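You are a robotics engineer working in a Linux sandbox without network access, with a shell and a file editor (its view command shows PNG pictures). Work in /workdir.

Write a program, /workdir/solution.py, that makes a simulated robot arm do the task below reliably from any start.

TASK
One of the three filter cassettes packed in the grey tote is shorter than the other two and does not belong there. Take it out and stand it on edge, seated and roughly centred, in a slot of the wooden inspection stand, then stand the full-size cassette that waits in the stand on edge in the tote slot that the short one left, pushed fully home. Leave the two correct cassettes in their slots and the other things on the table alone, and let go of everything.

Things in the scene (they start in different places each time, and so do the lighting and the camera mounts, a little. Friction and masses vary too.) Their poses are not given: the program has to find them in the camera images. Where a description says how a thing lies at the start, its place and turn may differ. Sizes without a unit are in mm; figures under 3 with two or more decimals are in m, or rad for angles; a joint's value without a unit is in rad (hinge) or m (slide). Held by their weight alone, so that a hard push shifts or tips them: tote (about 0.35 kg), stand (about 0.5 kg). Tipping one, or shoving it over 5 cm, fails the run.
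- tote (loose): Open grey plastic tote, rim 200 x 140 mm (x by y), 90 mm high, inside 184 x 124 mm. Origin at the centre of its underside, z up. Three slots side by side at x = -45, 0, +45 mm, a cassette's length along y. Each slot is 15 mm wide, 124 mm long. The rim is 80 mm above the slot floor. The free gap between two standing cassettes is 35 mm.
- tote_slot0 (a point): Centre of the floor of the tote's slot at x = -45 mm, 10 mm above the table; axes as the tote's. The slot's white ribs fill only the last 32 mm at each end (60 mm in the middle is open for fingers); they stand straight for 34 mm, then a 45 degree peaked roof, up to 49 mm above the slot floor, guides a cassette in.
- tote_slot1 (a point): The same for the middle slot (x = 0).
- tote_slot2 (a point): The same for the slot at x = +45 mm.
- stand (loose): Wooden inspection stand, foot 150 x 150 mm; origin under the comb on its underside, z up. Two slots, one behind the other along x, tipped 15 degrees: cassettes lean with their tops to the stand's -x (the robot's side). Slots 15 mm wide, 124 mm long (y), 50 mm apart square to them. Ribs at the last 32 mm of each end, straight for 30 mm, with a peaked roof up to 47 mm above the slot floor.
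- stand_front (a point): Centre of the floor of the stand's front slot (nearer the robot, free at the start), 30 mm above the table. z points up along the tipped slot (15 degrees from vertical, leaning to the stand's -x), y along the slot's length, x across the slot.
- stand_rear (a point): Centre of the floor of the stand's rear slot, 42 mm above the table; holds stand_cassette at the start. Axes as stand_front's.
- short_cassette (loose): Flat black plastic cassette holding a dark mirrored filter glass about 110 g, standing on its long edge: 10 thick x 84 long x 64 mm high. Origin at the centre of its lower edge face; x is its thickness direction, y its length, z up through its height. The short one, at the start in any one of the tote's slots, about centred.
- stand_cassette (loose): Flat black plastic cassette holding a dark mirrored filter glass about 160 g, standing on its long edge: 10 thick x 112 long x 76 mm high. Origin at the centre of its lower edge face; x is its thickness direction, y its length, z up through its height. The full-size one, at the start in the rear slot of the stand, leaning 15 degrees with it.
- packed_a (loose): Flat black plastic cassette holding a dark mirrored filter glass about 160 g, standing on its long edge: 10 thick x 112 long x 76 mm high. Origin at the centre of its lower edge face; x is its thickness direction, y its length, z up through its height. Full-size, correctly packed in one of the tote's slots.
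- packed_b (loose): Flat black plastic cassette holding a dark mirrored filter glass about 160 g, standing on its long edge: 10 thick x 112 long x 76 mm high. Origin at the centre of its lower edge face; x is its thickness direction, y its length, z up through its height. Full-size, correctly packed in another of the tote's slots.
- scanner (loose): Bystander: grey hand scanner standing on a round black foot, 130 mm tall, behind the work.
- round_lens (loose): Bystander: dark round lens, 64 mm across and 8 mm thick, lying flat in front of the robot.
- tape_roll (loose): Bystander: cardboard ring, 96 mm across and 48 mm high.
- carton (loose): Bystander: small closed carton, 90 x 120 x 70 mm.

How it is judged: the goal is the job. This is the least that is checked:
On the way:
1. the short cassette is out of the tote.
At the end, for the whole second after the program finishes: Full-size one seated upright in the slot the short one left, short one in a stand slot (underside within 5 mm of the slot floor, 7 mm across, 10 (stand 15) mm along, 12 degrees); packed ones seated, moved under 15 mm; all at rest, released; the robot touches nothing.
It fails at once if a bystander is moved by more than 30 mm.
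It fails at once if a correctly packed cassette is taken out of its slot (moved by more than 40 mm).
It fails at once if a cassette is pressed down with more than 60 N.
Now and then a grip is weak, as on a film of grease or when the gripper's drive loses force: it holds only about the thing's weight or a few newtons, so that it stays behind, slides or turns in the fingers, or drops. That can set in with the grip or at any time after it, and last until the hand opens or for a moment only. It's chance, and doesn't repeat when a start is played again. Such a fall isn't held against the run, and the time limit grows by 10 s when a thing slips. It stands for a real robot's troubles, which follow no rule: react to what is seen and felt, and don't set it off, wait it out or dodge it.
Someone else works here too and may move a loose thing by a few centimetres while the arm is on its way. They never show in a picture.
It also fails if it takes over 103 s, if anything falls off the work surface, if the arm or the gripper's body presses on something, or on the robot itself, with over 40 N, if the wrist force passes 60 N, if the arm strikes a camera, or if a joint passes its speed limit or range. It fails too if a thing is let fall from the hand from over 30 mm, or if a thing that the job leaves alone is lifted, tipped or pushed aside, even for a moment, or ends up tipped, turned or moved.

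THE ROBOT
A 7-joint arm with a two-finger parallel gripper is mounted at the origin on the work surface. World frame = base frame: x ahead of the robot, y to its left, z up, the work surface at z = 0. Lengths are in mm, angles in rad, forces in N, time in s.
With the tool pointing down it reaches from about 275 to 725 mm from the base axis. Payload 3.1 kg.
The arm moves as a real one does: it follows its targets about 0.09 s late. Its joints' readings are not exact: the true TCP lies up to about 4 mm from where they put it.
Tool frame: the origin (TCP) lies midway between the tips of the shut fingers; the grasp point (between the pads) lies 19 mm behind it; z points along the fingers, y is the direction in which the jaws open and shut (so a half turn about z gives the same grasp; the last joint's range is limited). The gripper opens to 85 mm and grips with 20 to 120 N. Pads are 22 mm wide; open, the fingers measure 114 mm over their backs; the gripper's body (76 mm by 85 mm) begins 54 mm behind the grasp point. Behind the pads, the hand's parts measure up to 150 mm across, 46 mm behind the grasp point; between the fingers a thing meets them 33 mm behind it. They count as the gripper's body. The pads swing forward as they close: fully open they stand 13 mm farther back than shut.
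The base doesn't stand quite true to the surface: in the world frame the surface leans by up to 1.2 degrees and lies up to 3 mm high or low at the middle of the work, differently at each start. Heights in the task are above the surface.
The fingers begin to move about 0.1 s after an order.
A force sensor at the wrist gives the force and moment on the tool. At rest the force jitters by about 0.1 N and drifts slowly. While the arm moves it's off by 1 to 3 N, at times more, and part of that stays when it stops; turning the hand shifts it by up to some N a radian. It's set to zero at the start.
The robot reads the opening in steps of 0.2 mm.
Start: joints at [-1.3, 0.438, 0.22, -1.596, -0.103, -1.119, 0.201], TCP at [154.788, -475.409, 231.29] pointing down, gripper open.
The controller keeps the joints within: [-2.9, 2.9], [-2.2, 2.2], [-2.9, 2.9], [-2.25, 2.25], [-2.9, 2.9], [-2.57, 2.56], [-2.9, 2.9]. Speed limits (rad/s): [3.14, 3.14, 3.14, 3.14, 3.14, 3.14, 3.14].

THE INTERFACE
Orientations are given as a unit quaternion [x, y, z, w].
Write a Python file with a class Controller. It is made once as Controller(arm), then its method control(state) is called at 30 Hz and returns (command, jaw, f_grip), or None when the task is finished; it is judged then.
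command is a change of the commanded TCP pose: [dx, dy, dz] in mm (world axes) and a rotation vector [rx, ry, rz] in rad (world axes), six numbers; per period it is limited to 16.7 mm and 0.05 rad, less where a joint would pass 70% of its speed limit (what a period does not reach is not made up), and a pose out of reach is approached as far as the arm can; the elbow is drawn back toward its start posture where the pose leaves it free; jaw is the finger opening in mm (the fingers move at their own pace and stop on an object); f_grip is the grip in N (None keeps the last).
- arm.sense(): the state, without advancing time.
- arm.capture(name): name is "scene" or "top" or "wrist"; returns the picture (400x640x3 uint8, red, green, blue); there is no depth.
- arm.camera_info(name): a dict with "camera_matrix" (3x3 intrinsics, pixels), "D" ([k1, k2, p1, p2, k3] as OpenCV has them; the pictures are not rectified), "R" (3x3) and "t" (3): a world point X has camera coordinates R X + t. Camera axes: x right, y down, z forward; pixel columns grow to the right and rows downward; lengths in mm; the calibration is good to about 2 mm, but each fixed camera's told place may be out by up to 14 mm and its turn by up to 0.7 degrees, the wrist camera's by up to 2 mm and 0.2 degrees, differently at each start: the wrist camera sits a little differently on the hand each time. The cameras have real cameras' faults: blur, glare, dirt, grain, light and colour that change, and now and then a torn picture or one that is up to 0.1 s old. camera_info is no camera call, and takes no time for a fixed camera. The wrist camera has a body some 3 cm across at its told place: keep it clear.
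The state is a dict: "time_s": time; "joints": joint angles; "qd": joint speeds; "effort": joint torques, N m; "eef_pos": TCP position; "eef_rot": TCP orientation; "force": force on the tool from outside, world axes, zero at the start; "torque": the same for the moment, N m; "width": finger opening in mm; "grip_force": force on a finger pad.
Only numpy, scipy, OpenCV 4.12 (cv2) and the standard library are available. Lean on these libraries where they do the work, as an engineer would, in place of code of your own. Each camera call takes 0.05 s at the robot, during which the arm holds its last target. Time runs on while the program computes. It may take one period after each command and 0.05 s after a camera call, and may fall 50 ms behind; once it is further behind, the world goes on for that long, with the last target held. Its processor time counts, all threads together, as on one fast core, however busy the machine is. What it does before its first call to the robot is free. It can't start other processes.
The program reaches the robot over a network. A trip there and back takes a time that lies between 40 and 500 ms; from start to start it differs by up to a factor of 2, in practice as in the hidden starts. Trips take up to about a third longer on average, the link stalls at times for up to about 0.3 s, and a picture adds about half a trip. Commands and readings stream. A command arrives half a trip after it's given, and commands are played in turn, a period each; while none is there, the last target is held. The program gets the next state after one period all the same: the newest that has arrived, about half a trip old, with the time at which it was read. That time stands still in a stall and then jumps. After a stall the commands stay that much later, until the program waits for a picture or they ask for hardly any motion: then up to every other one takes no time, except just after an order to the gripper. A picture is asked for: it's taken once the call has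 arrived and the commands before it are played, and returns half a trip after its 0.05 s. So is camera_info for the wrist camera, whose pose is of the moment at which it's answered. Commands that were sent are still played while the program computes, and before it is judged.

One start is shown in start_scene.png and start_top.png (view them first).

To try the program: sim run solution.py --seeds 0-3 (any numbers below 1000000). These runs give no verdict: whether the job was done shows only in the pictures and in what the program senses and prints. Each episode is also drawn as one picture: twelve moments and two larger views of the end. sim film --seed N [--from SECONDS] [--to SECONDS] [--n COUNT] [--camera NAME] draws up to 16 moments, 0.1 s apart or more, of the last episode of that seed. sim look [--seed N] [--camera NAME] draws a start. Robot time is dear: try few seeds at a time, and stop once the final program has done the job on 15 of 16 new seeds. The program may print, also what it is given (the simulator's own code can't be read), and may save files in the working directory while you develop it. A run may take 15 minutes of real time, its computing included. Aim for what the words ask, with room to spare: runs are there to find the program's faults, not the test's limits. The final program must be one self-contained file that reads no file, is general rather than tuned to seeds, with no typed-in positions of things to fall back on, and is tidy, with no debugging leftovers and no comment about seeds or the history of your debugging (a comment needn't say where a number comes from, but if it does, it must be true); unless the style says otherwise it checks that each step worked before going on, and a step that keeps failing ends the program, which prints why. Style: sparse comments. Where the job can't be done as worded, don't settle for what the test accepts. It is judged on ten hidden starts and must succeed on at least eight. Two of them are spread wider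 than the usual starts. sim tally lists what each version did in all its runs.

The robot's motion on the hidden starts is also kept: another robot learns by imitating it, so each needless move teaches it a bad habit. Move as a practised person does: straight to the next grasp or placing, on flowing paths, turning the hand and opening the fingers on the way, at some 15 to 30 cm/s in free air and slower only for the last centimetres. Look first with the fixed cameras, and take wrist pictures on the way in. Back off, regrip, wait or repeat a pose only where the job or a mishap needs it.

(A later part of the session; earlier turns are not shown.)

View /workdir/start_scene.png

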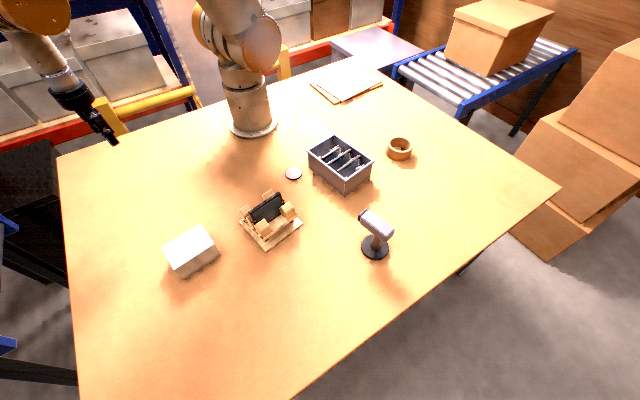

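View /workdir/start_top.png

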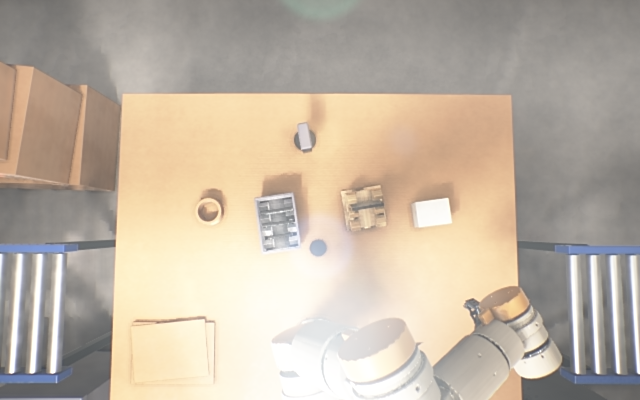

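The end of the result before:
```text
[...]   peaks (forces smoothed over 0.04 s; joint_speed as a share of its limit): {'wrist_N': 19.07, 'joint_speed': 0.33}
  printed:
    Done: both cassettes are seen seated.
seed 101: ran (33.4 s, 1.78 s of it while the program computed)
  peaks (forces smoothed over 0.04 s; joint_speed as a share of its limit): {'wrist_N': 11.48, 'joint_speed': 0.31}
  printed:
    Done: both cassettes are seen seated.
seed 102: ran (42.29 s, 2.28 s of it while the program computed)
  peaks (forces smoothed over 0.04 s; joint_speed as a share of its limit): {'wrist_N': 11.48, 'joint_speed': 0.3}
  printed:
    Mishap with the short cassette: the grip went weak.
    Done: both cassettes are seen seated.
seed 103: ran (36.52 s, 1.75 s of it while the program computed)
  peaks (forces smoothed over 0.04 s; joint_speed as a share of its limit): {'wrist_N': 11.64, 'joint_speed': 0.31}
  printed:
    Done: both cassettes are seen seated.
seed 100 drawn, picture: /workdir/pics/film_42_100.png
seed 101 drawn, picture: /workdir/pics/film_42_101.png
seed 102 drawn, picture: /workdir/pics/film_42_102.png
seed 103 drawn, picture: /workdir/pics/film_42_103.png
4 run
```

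```bash
cd /workdir && sim run solution.py --seeds 104-107 2>&1 | tail -40; ls -t pics | head
```

View /workdir/pics/film_42_100.png

```text
seed 104: ran (33.65 s, 1.96 s of it while the program computed)
  peaks (forces smoothed over 0.04 s; joint_speed as a share of its limit): {'wrist_N': 19.49, 'joint_speed': 0.29}
  printed:
    Done: both cassettes are seen seated.
seed 105: ran (34.38 s, 1.77 s of it while the program computed)
  peaks (forces smoothed over 0.04 s; joint_speed as a share of its limit): {'wrist_N': 18.14, 'joint_speed': 0.34}
  printed:
    Done: both cassettes are seen seated.
seed 106: ran (37.58 s, 1.87 s of it while the program computed)
  peaks (forces smoothed over 0.04 s; joint_speed as a share of its limit): {'wrist_N': 14.37, 'joint_speed': 0.27}
  printed:
    Done: both cassettes are seen seated.
seed 107: ran (31.97 s, 1.77 s of it while the program computed)
  peaks (forces smoothed over 0.04 s; joint_speed as a share of its limit): {'wrist_N': 15.38, 'joint_speed': 0.26}
  printed:
    Done: both cassettes are seen seated.
seed 104 drawn, picture: /workdir/pics/film_46_104.png
seed 105 drawn, picture: /workdir/pics/film_46_105.png
seed 106 drawn, picture: /workdir/pics/film_46_106.png
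seed 107 drawn, picture: /workdir/pics/film_46_107.png
4 run
film_46_107.png
film_46_106.png
film_46_105.png
film_46_104.png
film_42_103.png
film_42_102.png
film_42_101.png
film_42_100.png
film_38_17.png
a.png
```

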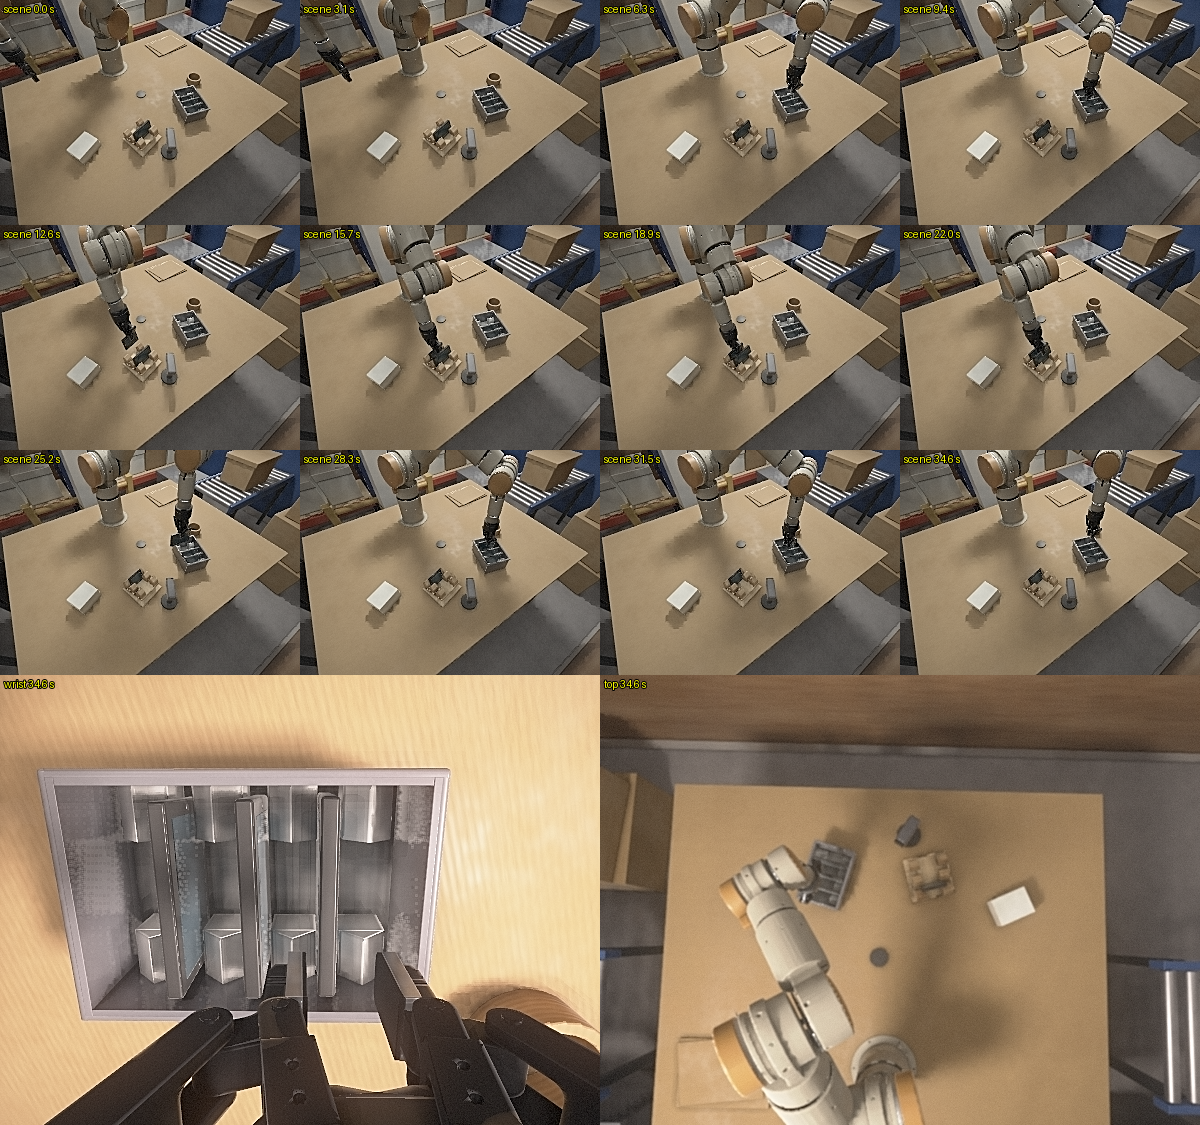

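```bash
cd /workdir && sim run solution.py --seeds 108-111 2>&1 | tail -40
cat > dev/mont.py <<'E'
import sys,glob,cv2,numpy as np
rows=[]
for s in sys.argv[1:]:
    f=sorted(glob.glob(f'pics/film_*_{s}.png'),key=lambda p:int(p.split('_')[1]))[-1]
    im=cv2.imread(f)
    w=cv2.resize(im[675:,:600],(400,300),interpolation=cv2.INTER_AREA)
    t=cv2.resize(im[760:1000,700:1100],(500,300),interpolation=cv2.INTER_CUBIC)
    a=cv2.resize(im[50:200,50:250],(400,300),interpolation=cv2.INTER_CUBIC)
    b=cv2.resize(im[500:650,950:1150],(400,300),interpolation=cv2.INTER_CUBIC)
    r=np.hstack([w,t,a,b]);cv2.putText(r,s,(5,40),0,1,(0,0,255),2);rows.append(r)
cv2.imwrite('pics/m.png',np.vstack(rows))
E
python3 dev/mont.py 101 102 103 104; cp pics/m.png pics/m1.png; python3 dev/mont.py 105 106 107 108; cp pics/m.png pics/m2.png
```

View /workdir/pics/m1.png

View /workdir/pics/m2.png

```text
seed 108: ran (40.66 s, 2.09 s of it while the program computed)
  peaks (forces smoothed over 0.04 s; joint_speed as a share of its limit): {'wrist_N': 12.93, 'joint_speed': 0.41}
  printed:
    Mishap with the full-size cassette: the grip went weak.
    Done: both cassettes are seen seated.
seed 109: ran (37.83 s, 2.48 s of it while the program computed)
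  peaks (forces smoothed over 0.04 s; joint_speed as a share of its limit): {'wrist_N': 15.2, 'joint_speed': 0.31}
  printed:
    Done: both cassettes are seen seated.
seed 110: ran (32.72 s, 1.83 s of it while the program computed)
  peaks (forces smoothed over 0.04 s; joint_speed as a share of its limit): {'wrist_N': 18.26, 'joint_speed': 0.24}
  printed:
    Done: both cassettes are seen seated.
seed 111: ran (33.53 s, 1.93 s of it while the program computed)
  peaks (forces smoothed over 0.04 s; joint_speed as a share of its limit): {'wrist_N': 19.93, 'joint_speed': 0.32}
  printed:
    Done: both cassettes are seen seated.
seed 108 drawn, picture: /workdir/pics/film_50_108.png
seed 109 drawn, picture: /workdir/pics/film_50_109.png
seed 110 drawn, picture: /workdir/pics/film_50_110.png
seed 111 drawn, picture: /workdir/pics/film_50_111.png
4 run
```

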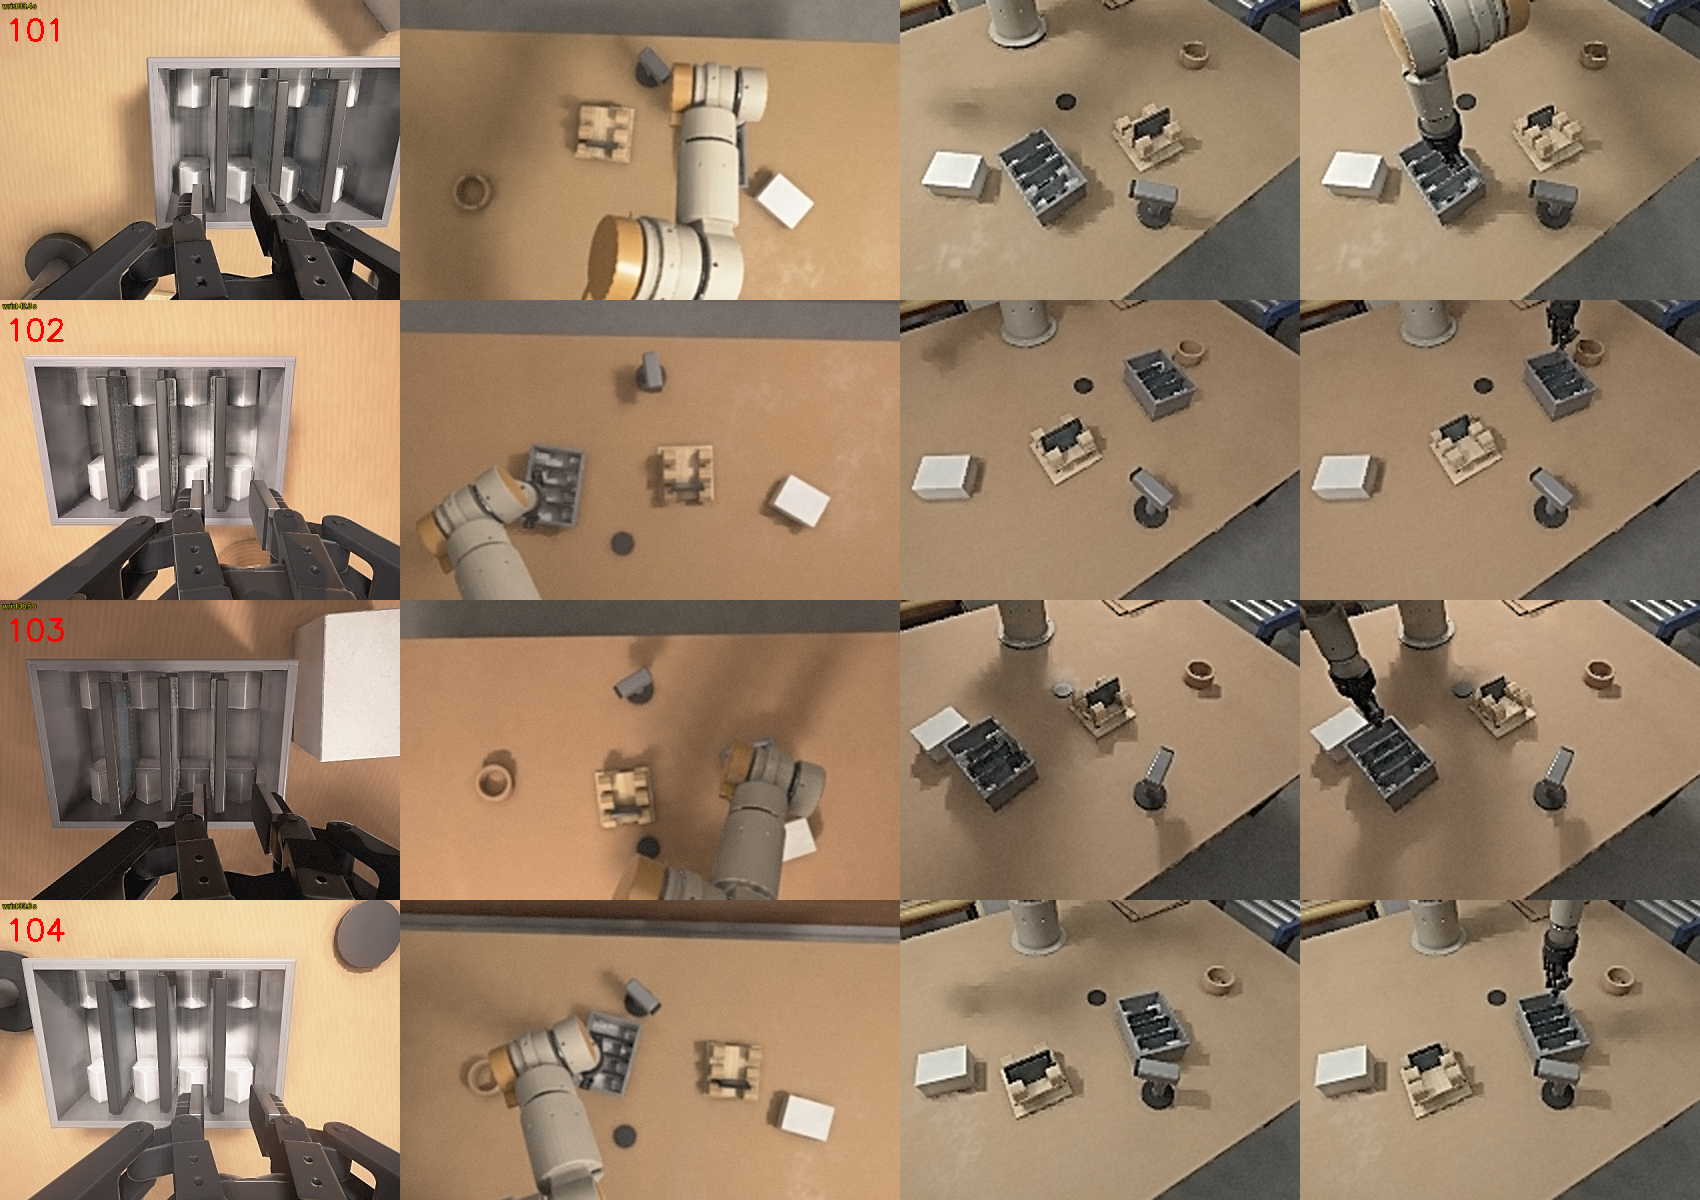

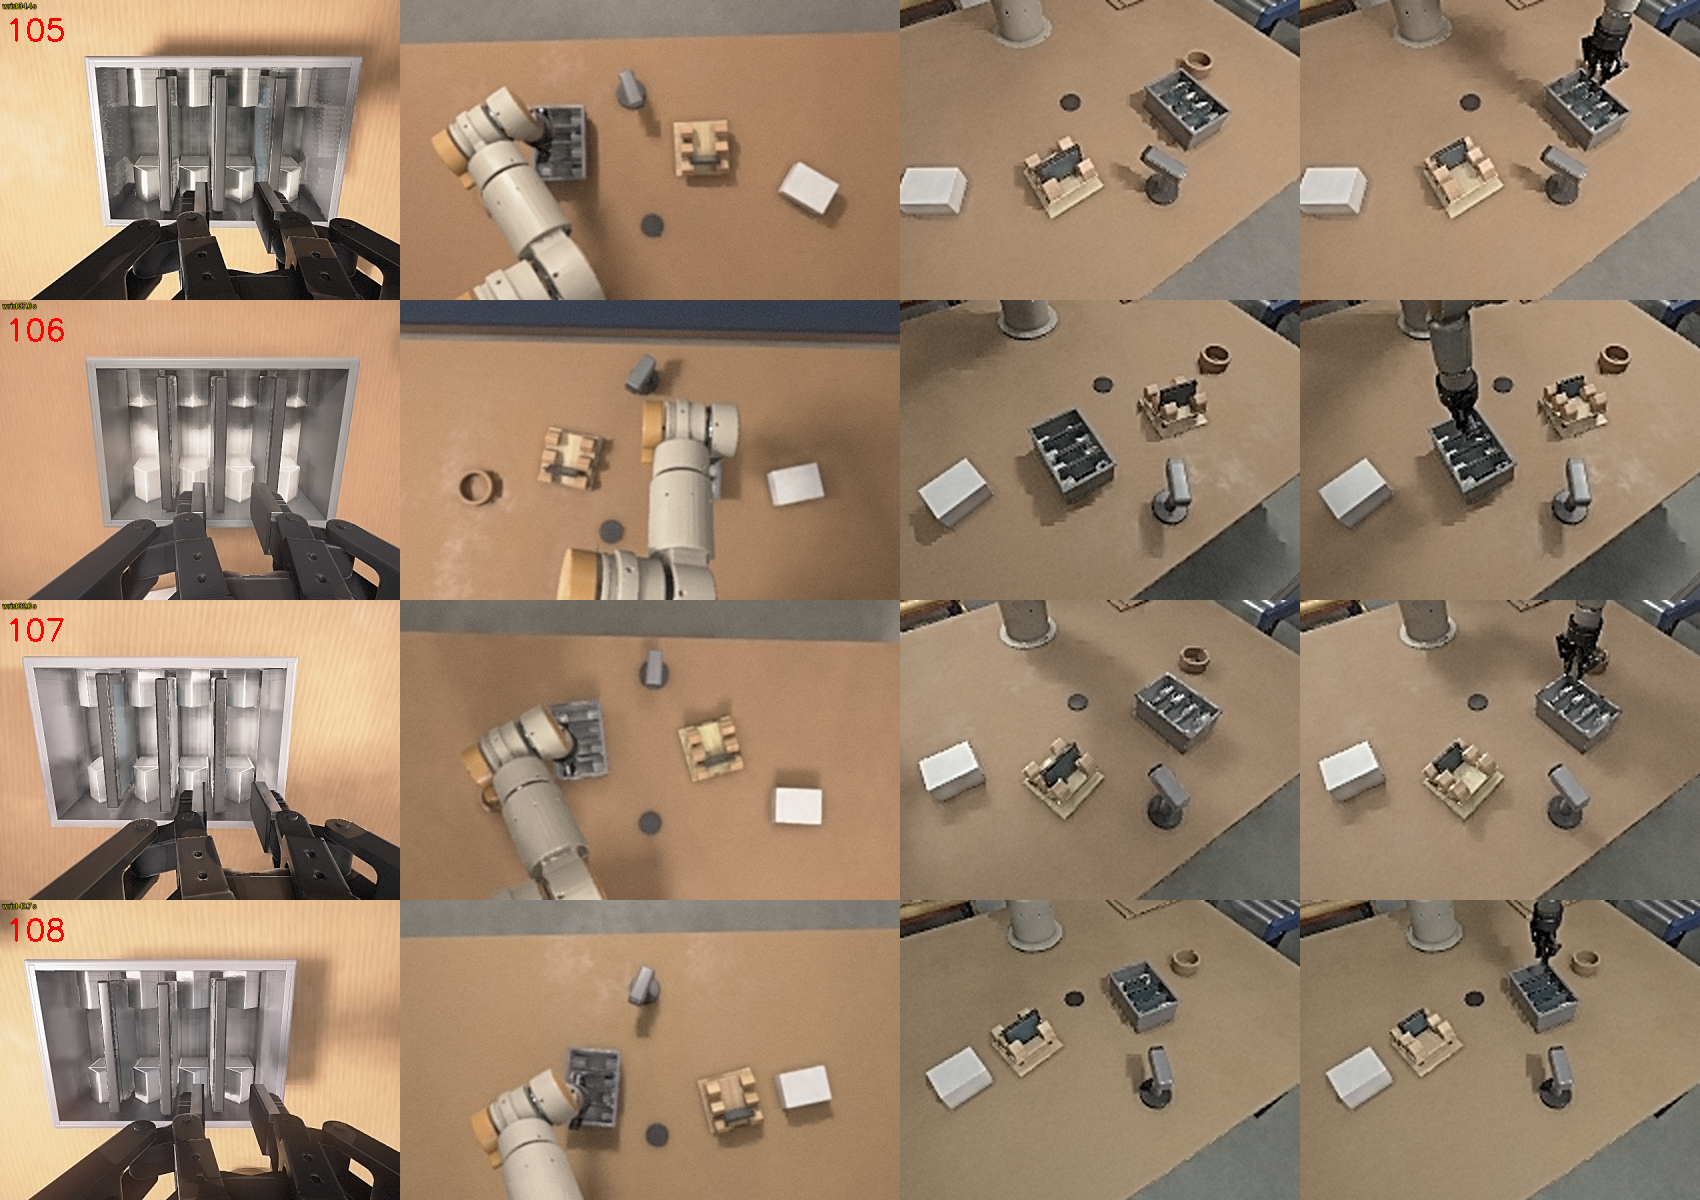

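```bash
cd /workdir && sim run solution.py --seeds 112-115 2>&1 | tail -40
python3 dev/mont.py 109 110 111; cp pics/m.png pics/m1.png; python3 dev/mont.py 112 113 114 115; cp pics/m.png pics/m2.png; sim tally | tail -70
```

View /workdir/pics/m1.png

View /workdir/pics/m2.png

```bash
cd /workdir && grep -nE '^(import|from) |open\(|print\(|seed|#' solution.py; wc -l solution.py
```

```text
seed 112: ran (45.88 s, 1.88 s of it while the program computed)
  peaks (forces smoothed over 0.04 s; joint_speed as a share of its limit): {'wrist_N': 24.32, 'joint_speed': 0.24}
  printed:
    Mishap with the short cassette: the grip went weak.
    Done: both cassettes are seen seated.
seed 113: ran (34.85 s, 1.77 s of it while the program computed)
  peaks (forces smoothed over 0.04 s; joint_speed as a share of its limit): {'wrist_N': 19.63, 'joint_speed': 0.26}
  printed:
    Done: both cassettes are seen seated.
seed 114: ran (34.93 s, 2.48 s of it while the program computed)
  peaks (forces smoothed over 0.04 s; joint_speed as a share of its limit): {'wrist_N': 11.87, 'joint_speed': 0.27}
  printed:
    Done: both cassettes are seen seated.
seed 115: ran (34.4 s, 2.27 s of it while the program computed)
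  peaks (forces smoothed over 0.04 s; joint_speed as a share of its limit): {'wrist_N': 15.23, 'joint_speed': 0.39}
  printed:
    Done: both cassettes are seen seated.
seed 112 drawn, picture: /workdir/pics/film_54_112.png
seed 113 drawn, picture: /workdir/pics/film_54_113.png
seed 114 drawn, picture: /workdir/pics/film_54_114.png
seed 115 drawn, picture: /workdir/pics/film_54_115.png
4 run
versions 1-12: 26 runs
version 13, dev/try_drop.py: 1 runs, on seeds 7; peak wrist force 17 N, highest fall 102 mm, largest shift of a thing to be left alone 2 mm
version 14, dev/try_drop.py: 1 runs, on seeds 8; peak wrist force 20 N, highest fall 113 mm, largest shift of a thing to be left alone 0 mm
version 15, dev/try_drop.py: 1 runs, on seeds 10; peak wrist force 10 N, highest fall 35 mm, largest shift of a thing to be left alone 2 mm
version 16, dev/try_drop.py: 1 runs, on seeds 8; peak wrist force 25 N, highest fall 105 mm, largest shift of a thing to be left alone 0 mm
version 17, dev/try_drop.py: 1 runs, on seeds 8; peak wrist force 20 N, highest fall 115 mm, largest shift of a thing to be left alone 0 mm
version 18, dev/try_drop.py: 1 runs, on seeds 17; peak wrist force 3 N, highest fall 120 mm, largest shift of a thing to be left alone 0 mm
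version 19, dev/try_moved.py: 2 runs, on seeds 14-15; peak wrist force 20 N, highest fall 0 mm, largest shift of a thing to be left alone 0 mm
version 20, dev/try_drop.py: 1 runs, on seeds 17; peak wrist force 15 N, highest fall 111 mm, largest shift of a thing to be left alone 0 mm
version 21, dev/try_drop.py: 1 runs, on seeds 17; peak wrist force 61 N, highest fall 104 mm, largest shift of a thing to be left alone 0 mm
version 22, dev/try_drop.py: 1 runs, on seeds 22; peak wrist force 14 N, highest fall 35 mm, largest shift of a thing to be left alone 2 mm
version 23, dev/try_drop.py: 1 runs, on seeds 17; peak wrist force 17 N, highest fall 120 mm, largest shift of a thing to be left alone 0 mm
version 24, solution.py as it stands: 16 runs, on seeds 100-115; peak wrist force 24 N, highest fall 0 mm, largest shift of a thing to be left alone 2 mm
```

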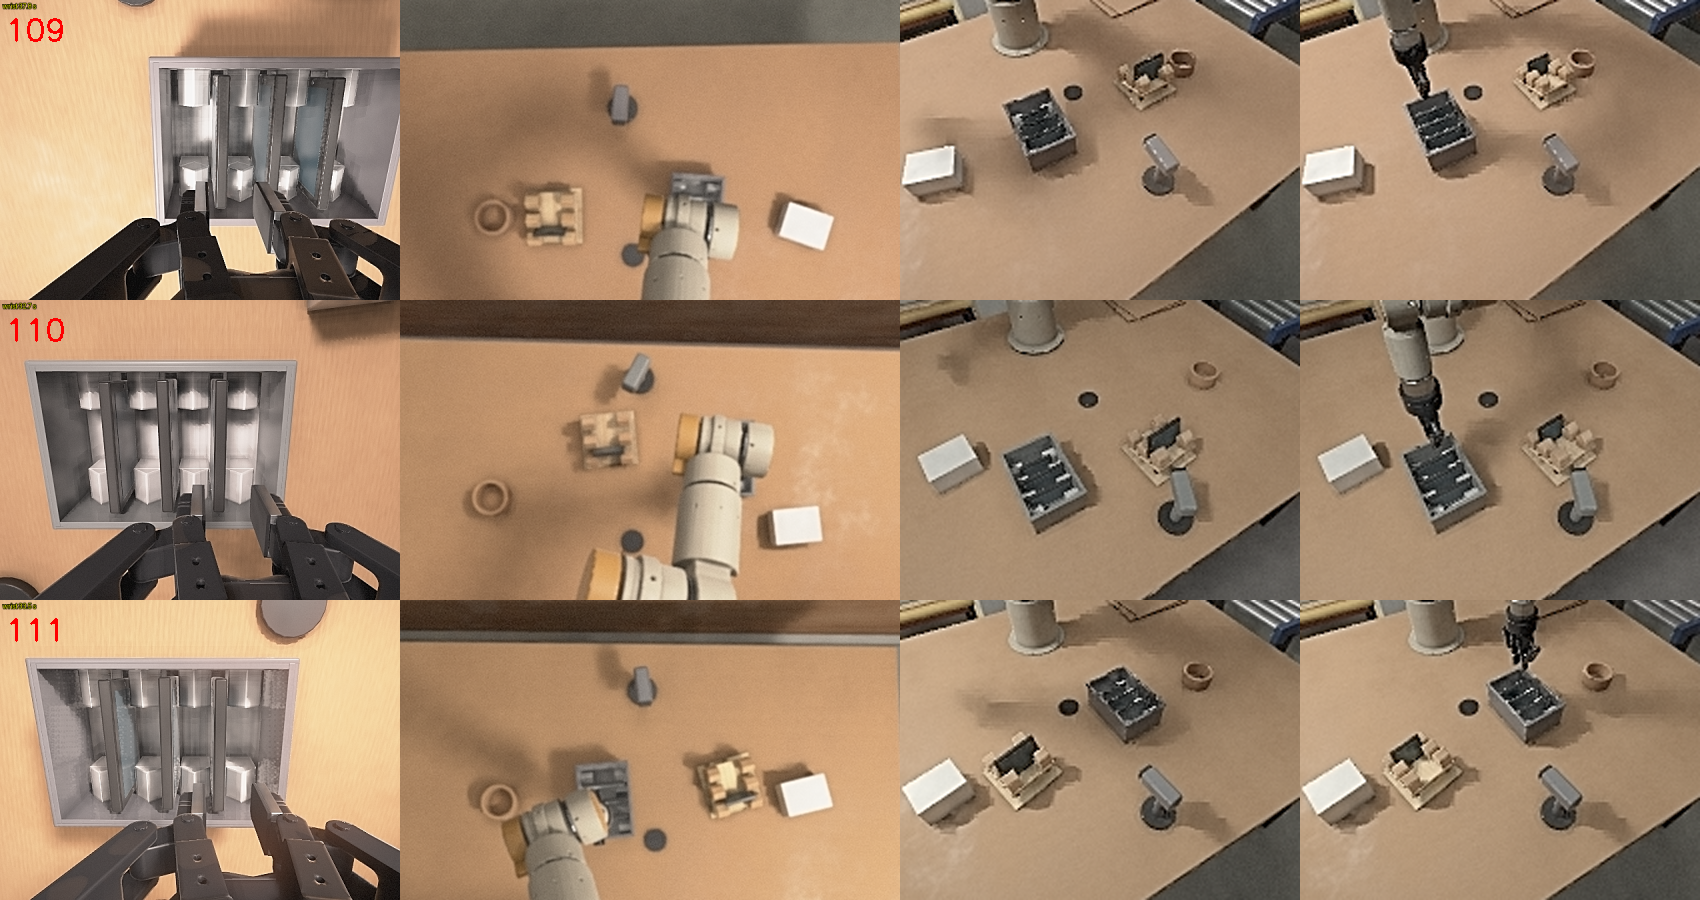

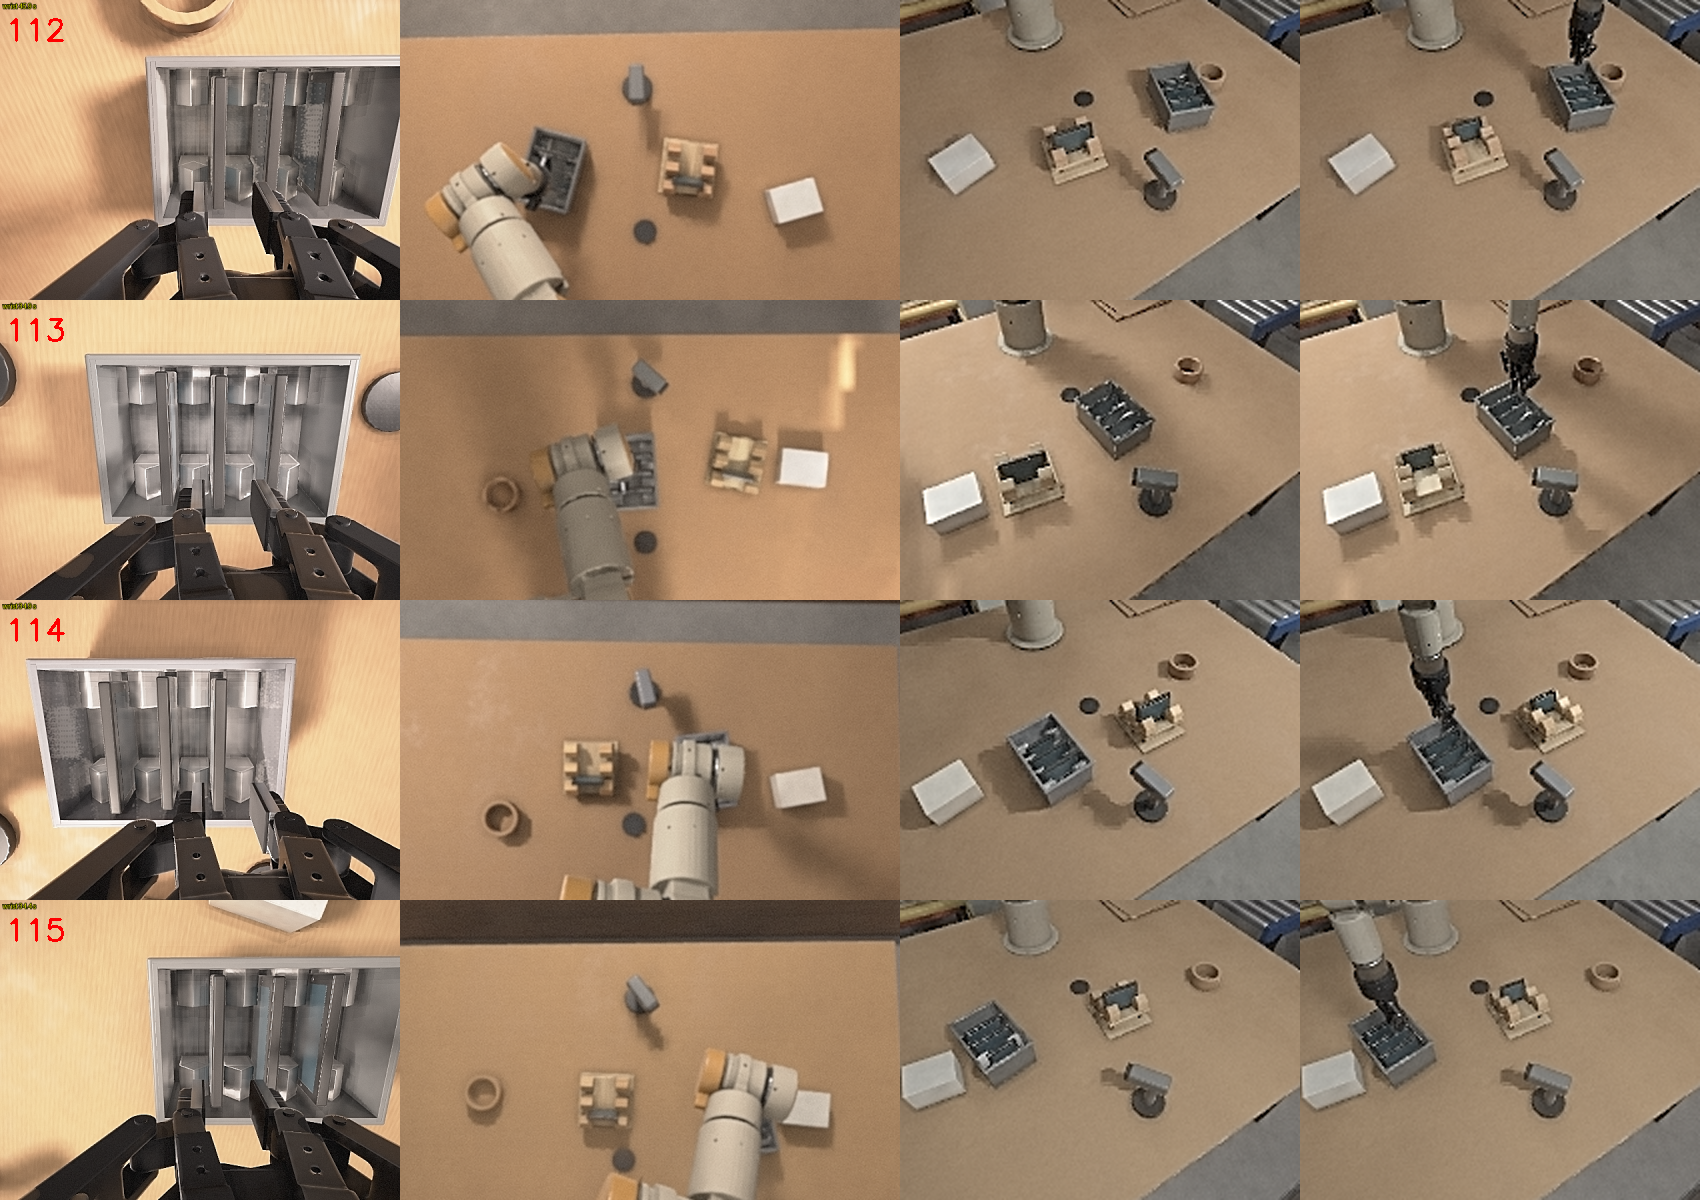

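```text
6:from functools import cached_property
7:from itertools import islice, product
9:import cv2
10:import numpy as np
11:from numpy.linalg import inv, norm
12:from scipy.ndimage import maximum_filter1d
13:from scipy.spatial import ConvexHull
14:from scipy.spatial.transform import Rotation
21:LEVER = 280.0  # mm of path that a radian of turn counts for
26:EASED = THICKNESS - 0.08  # at this opening a cassette is held, but slides when it is pushed
27:EDGE = 0.2  # strength of a faint edge
36:# ---------------------------------------------------------------- geometry
145:# ---------------------------------------------------------------- pictures
159:        # The grain is the edge direction as a doubled angle, weighted by a saturating edge strength.
274:# ---------------------------------------------------------------- things
339:        self.floor = floor  # distances along a slot from its middle, and the height of what is there
461:        # The top is a plain strip with a cross edge at each end, clearest at the camera's end.
529:        fits.append((T, fit - 0.2))  # a fixture's own edges make chance matches likelier
533:# ---------------------------------------------------------------- motion
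571:    # Turns blended at corners do not quite add up; the remainder is spread along the path.
616:# ---------------------------------------------------------------- the job
648:            print("Done: both cassettes are seen seated.")
650:            print(f"Giving up: {why}.")
666:    # Moving
715:    # Looking
740:        print("The pads do not show clearly; using the wrist camera's told place.")
768:            # Repeated poses stand for the pauses in which the elbow drifts back.
800:        # The table's lean and the fixed camera's error hold for the stand too, unless the tote was moved.
826:    # Handling
840:                print(f"Mishap with the {cassette.name}: {why}.")
891:        # If the fingers have risen past its top, they may only go back down with the cassette between them.
933:            # Forces are felt too late to stop on, so the grip is eased as soon as the ribs guide the cassette.
960:    # Recovering a dropped cassette
990:        # It looks the same upside down, so assume that it has turned as little as it can have.
1034:                # A cassette that seems to lie nearly flat does lie flat.
1118 solution.py
```

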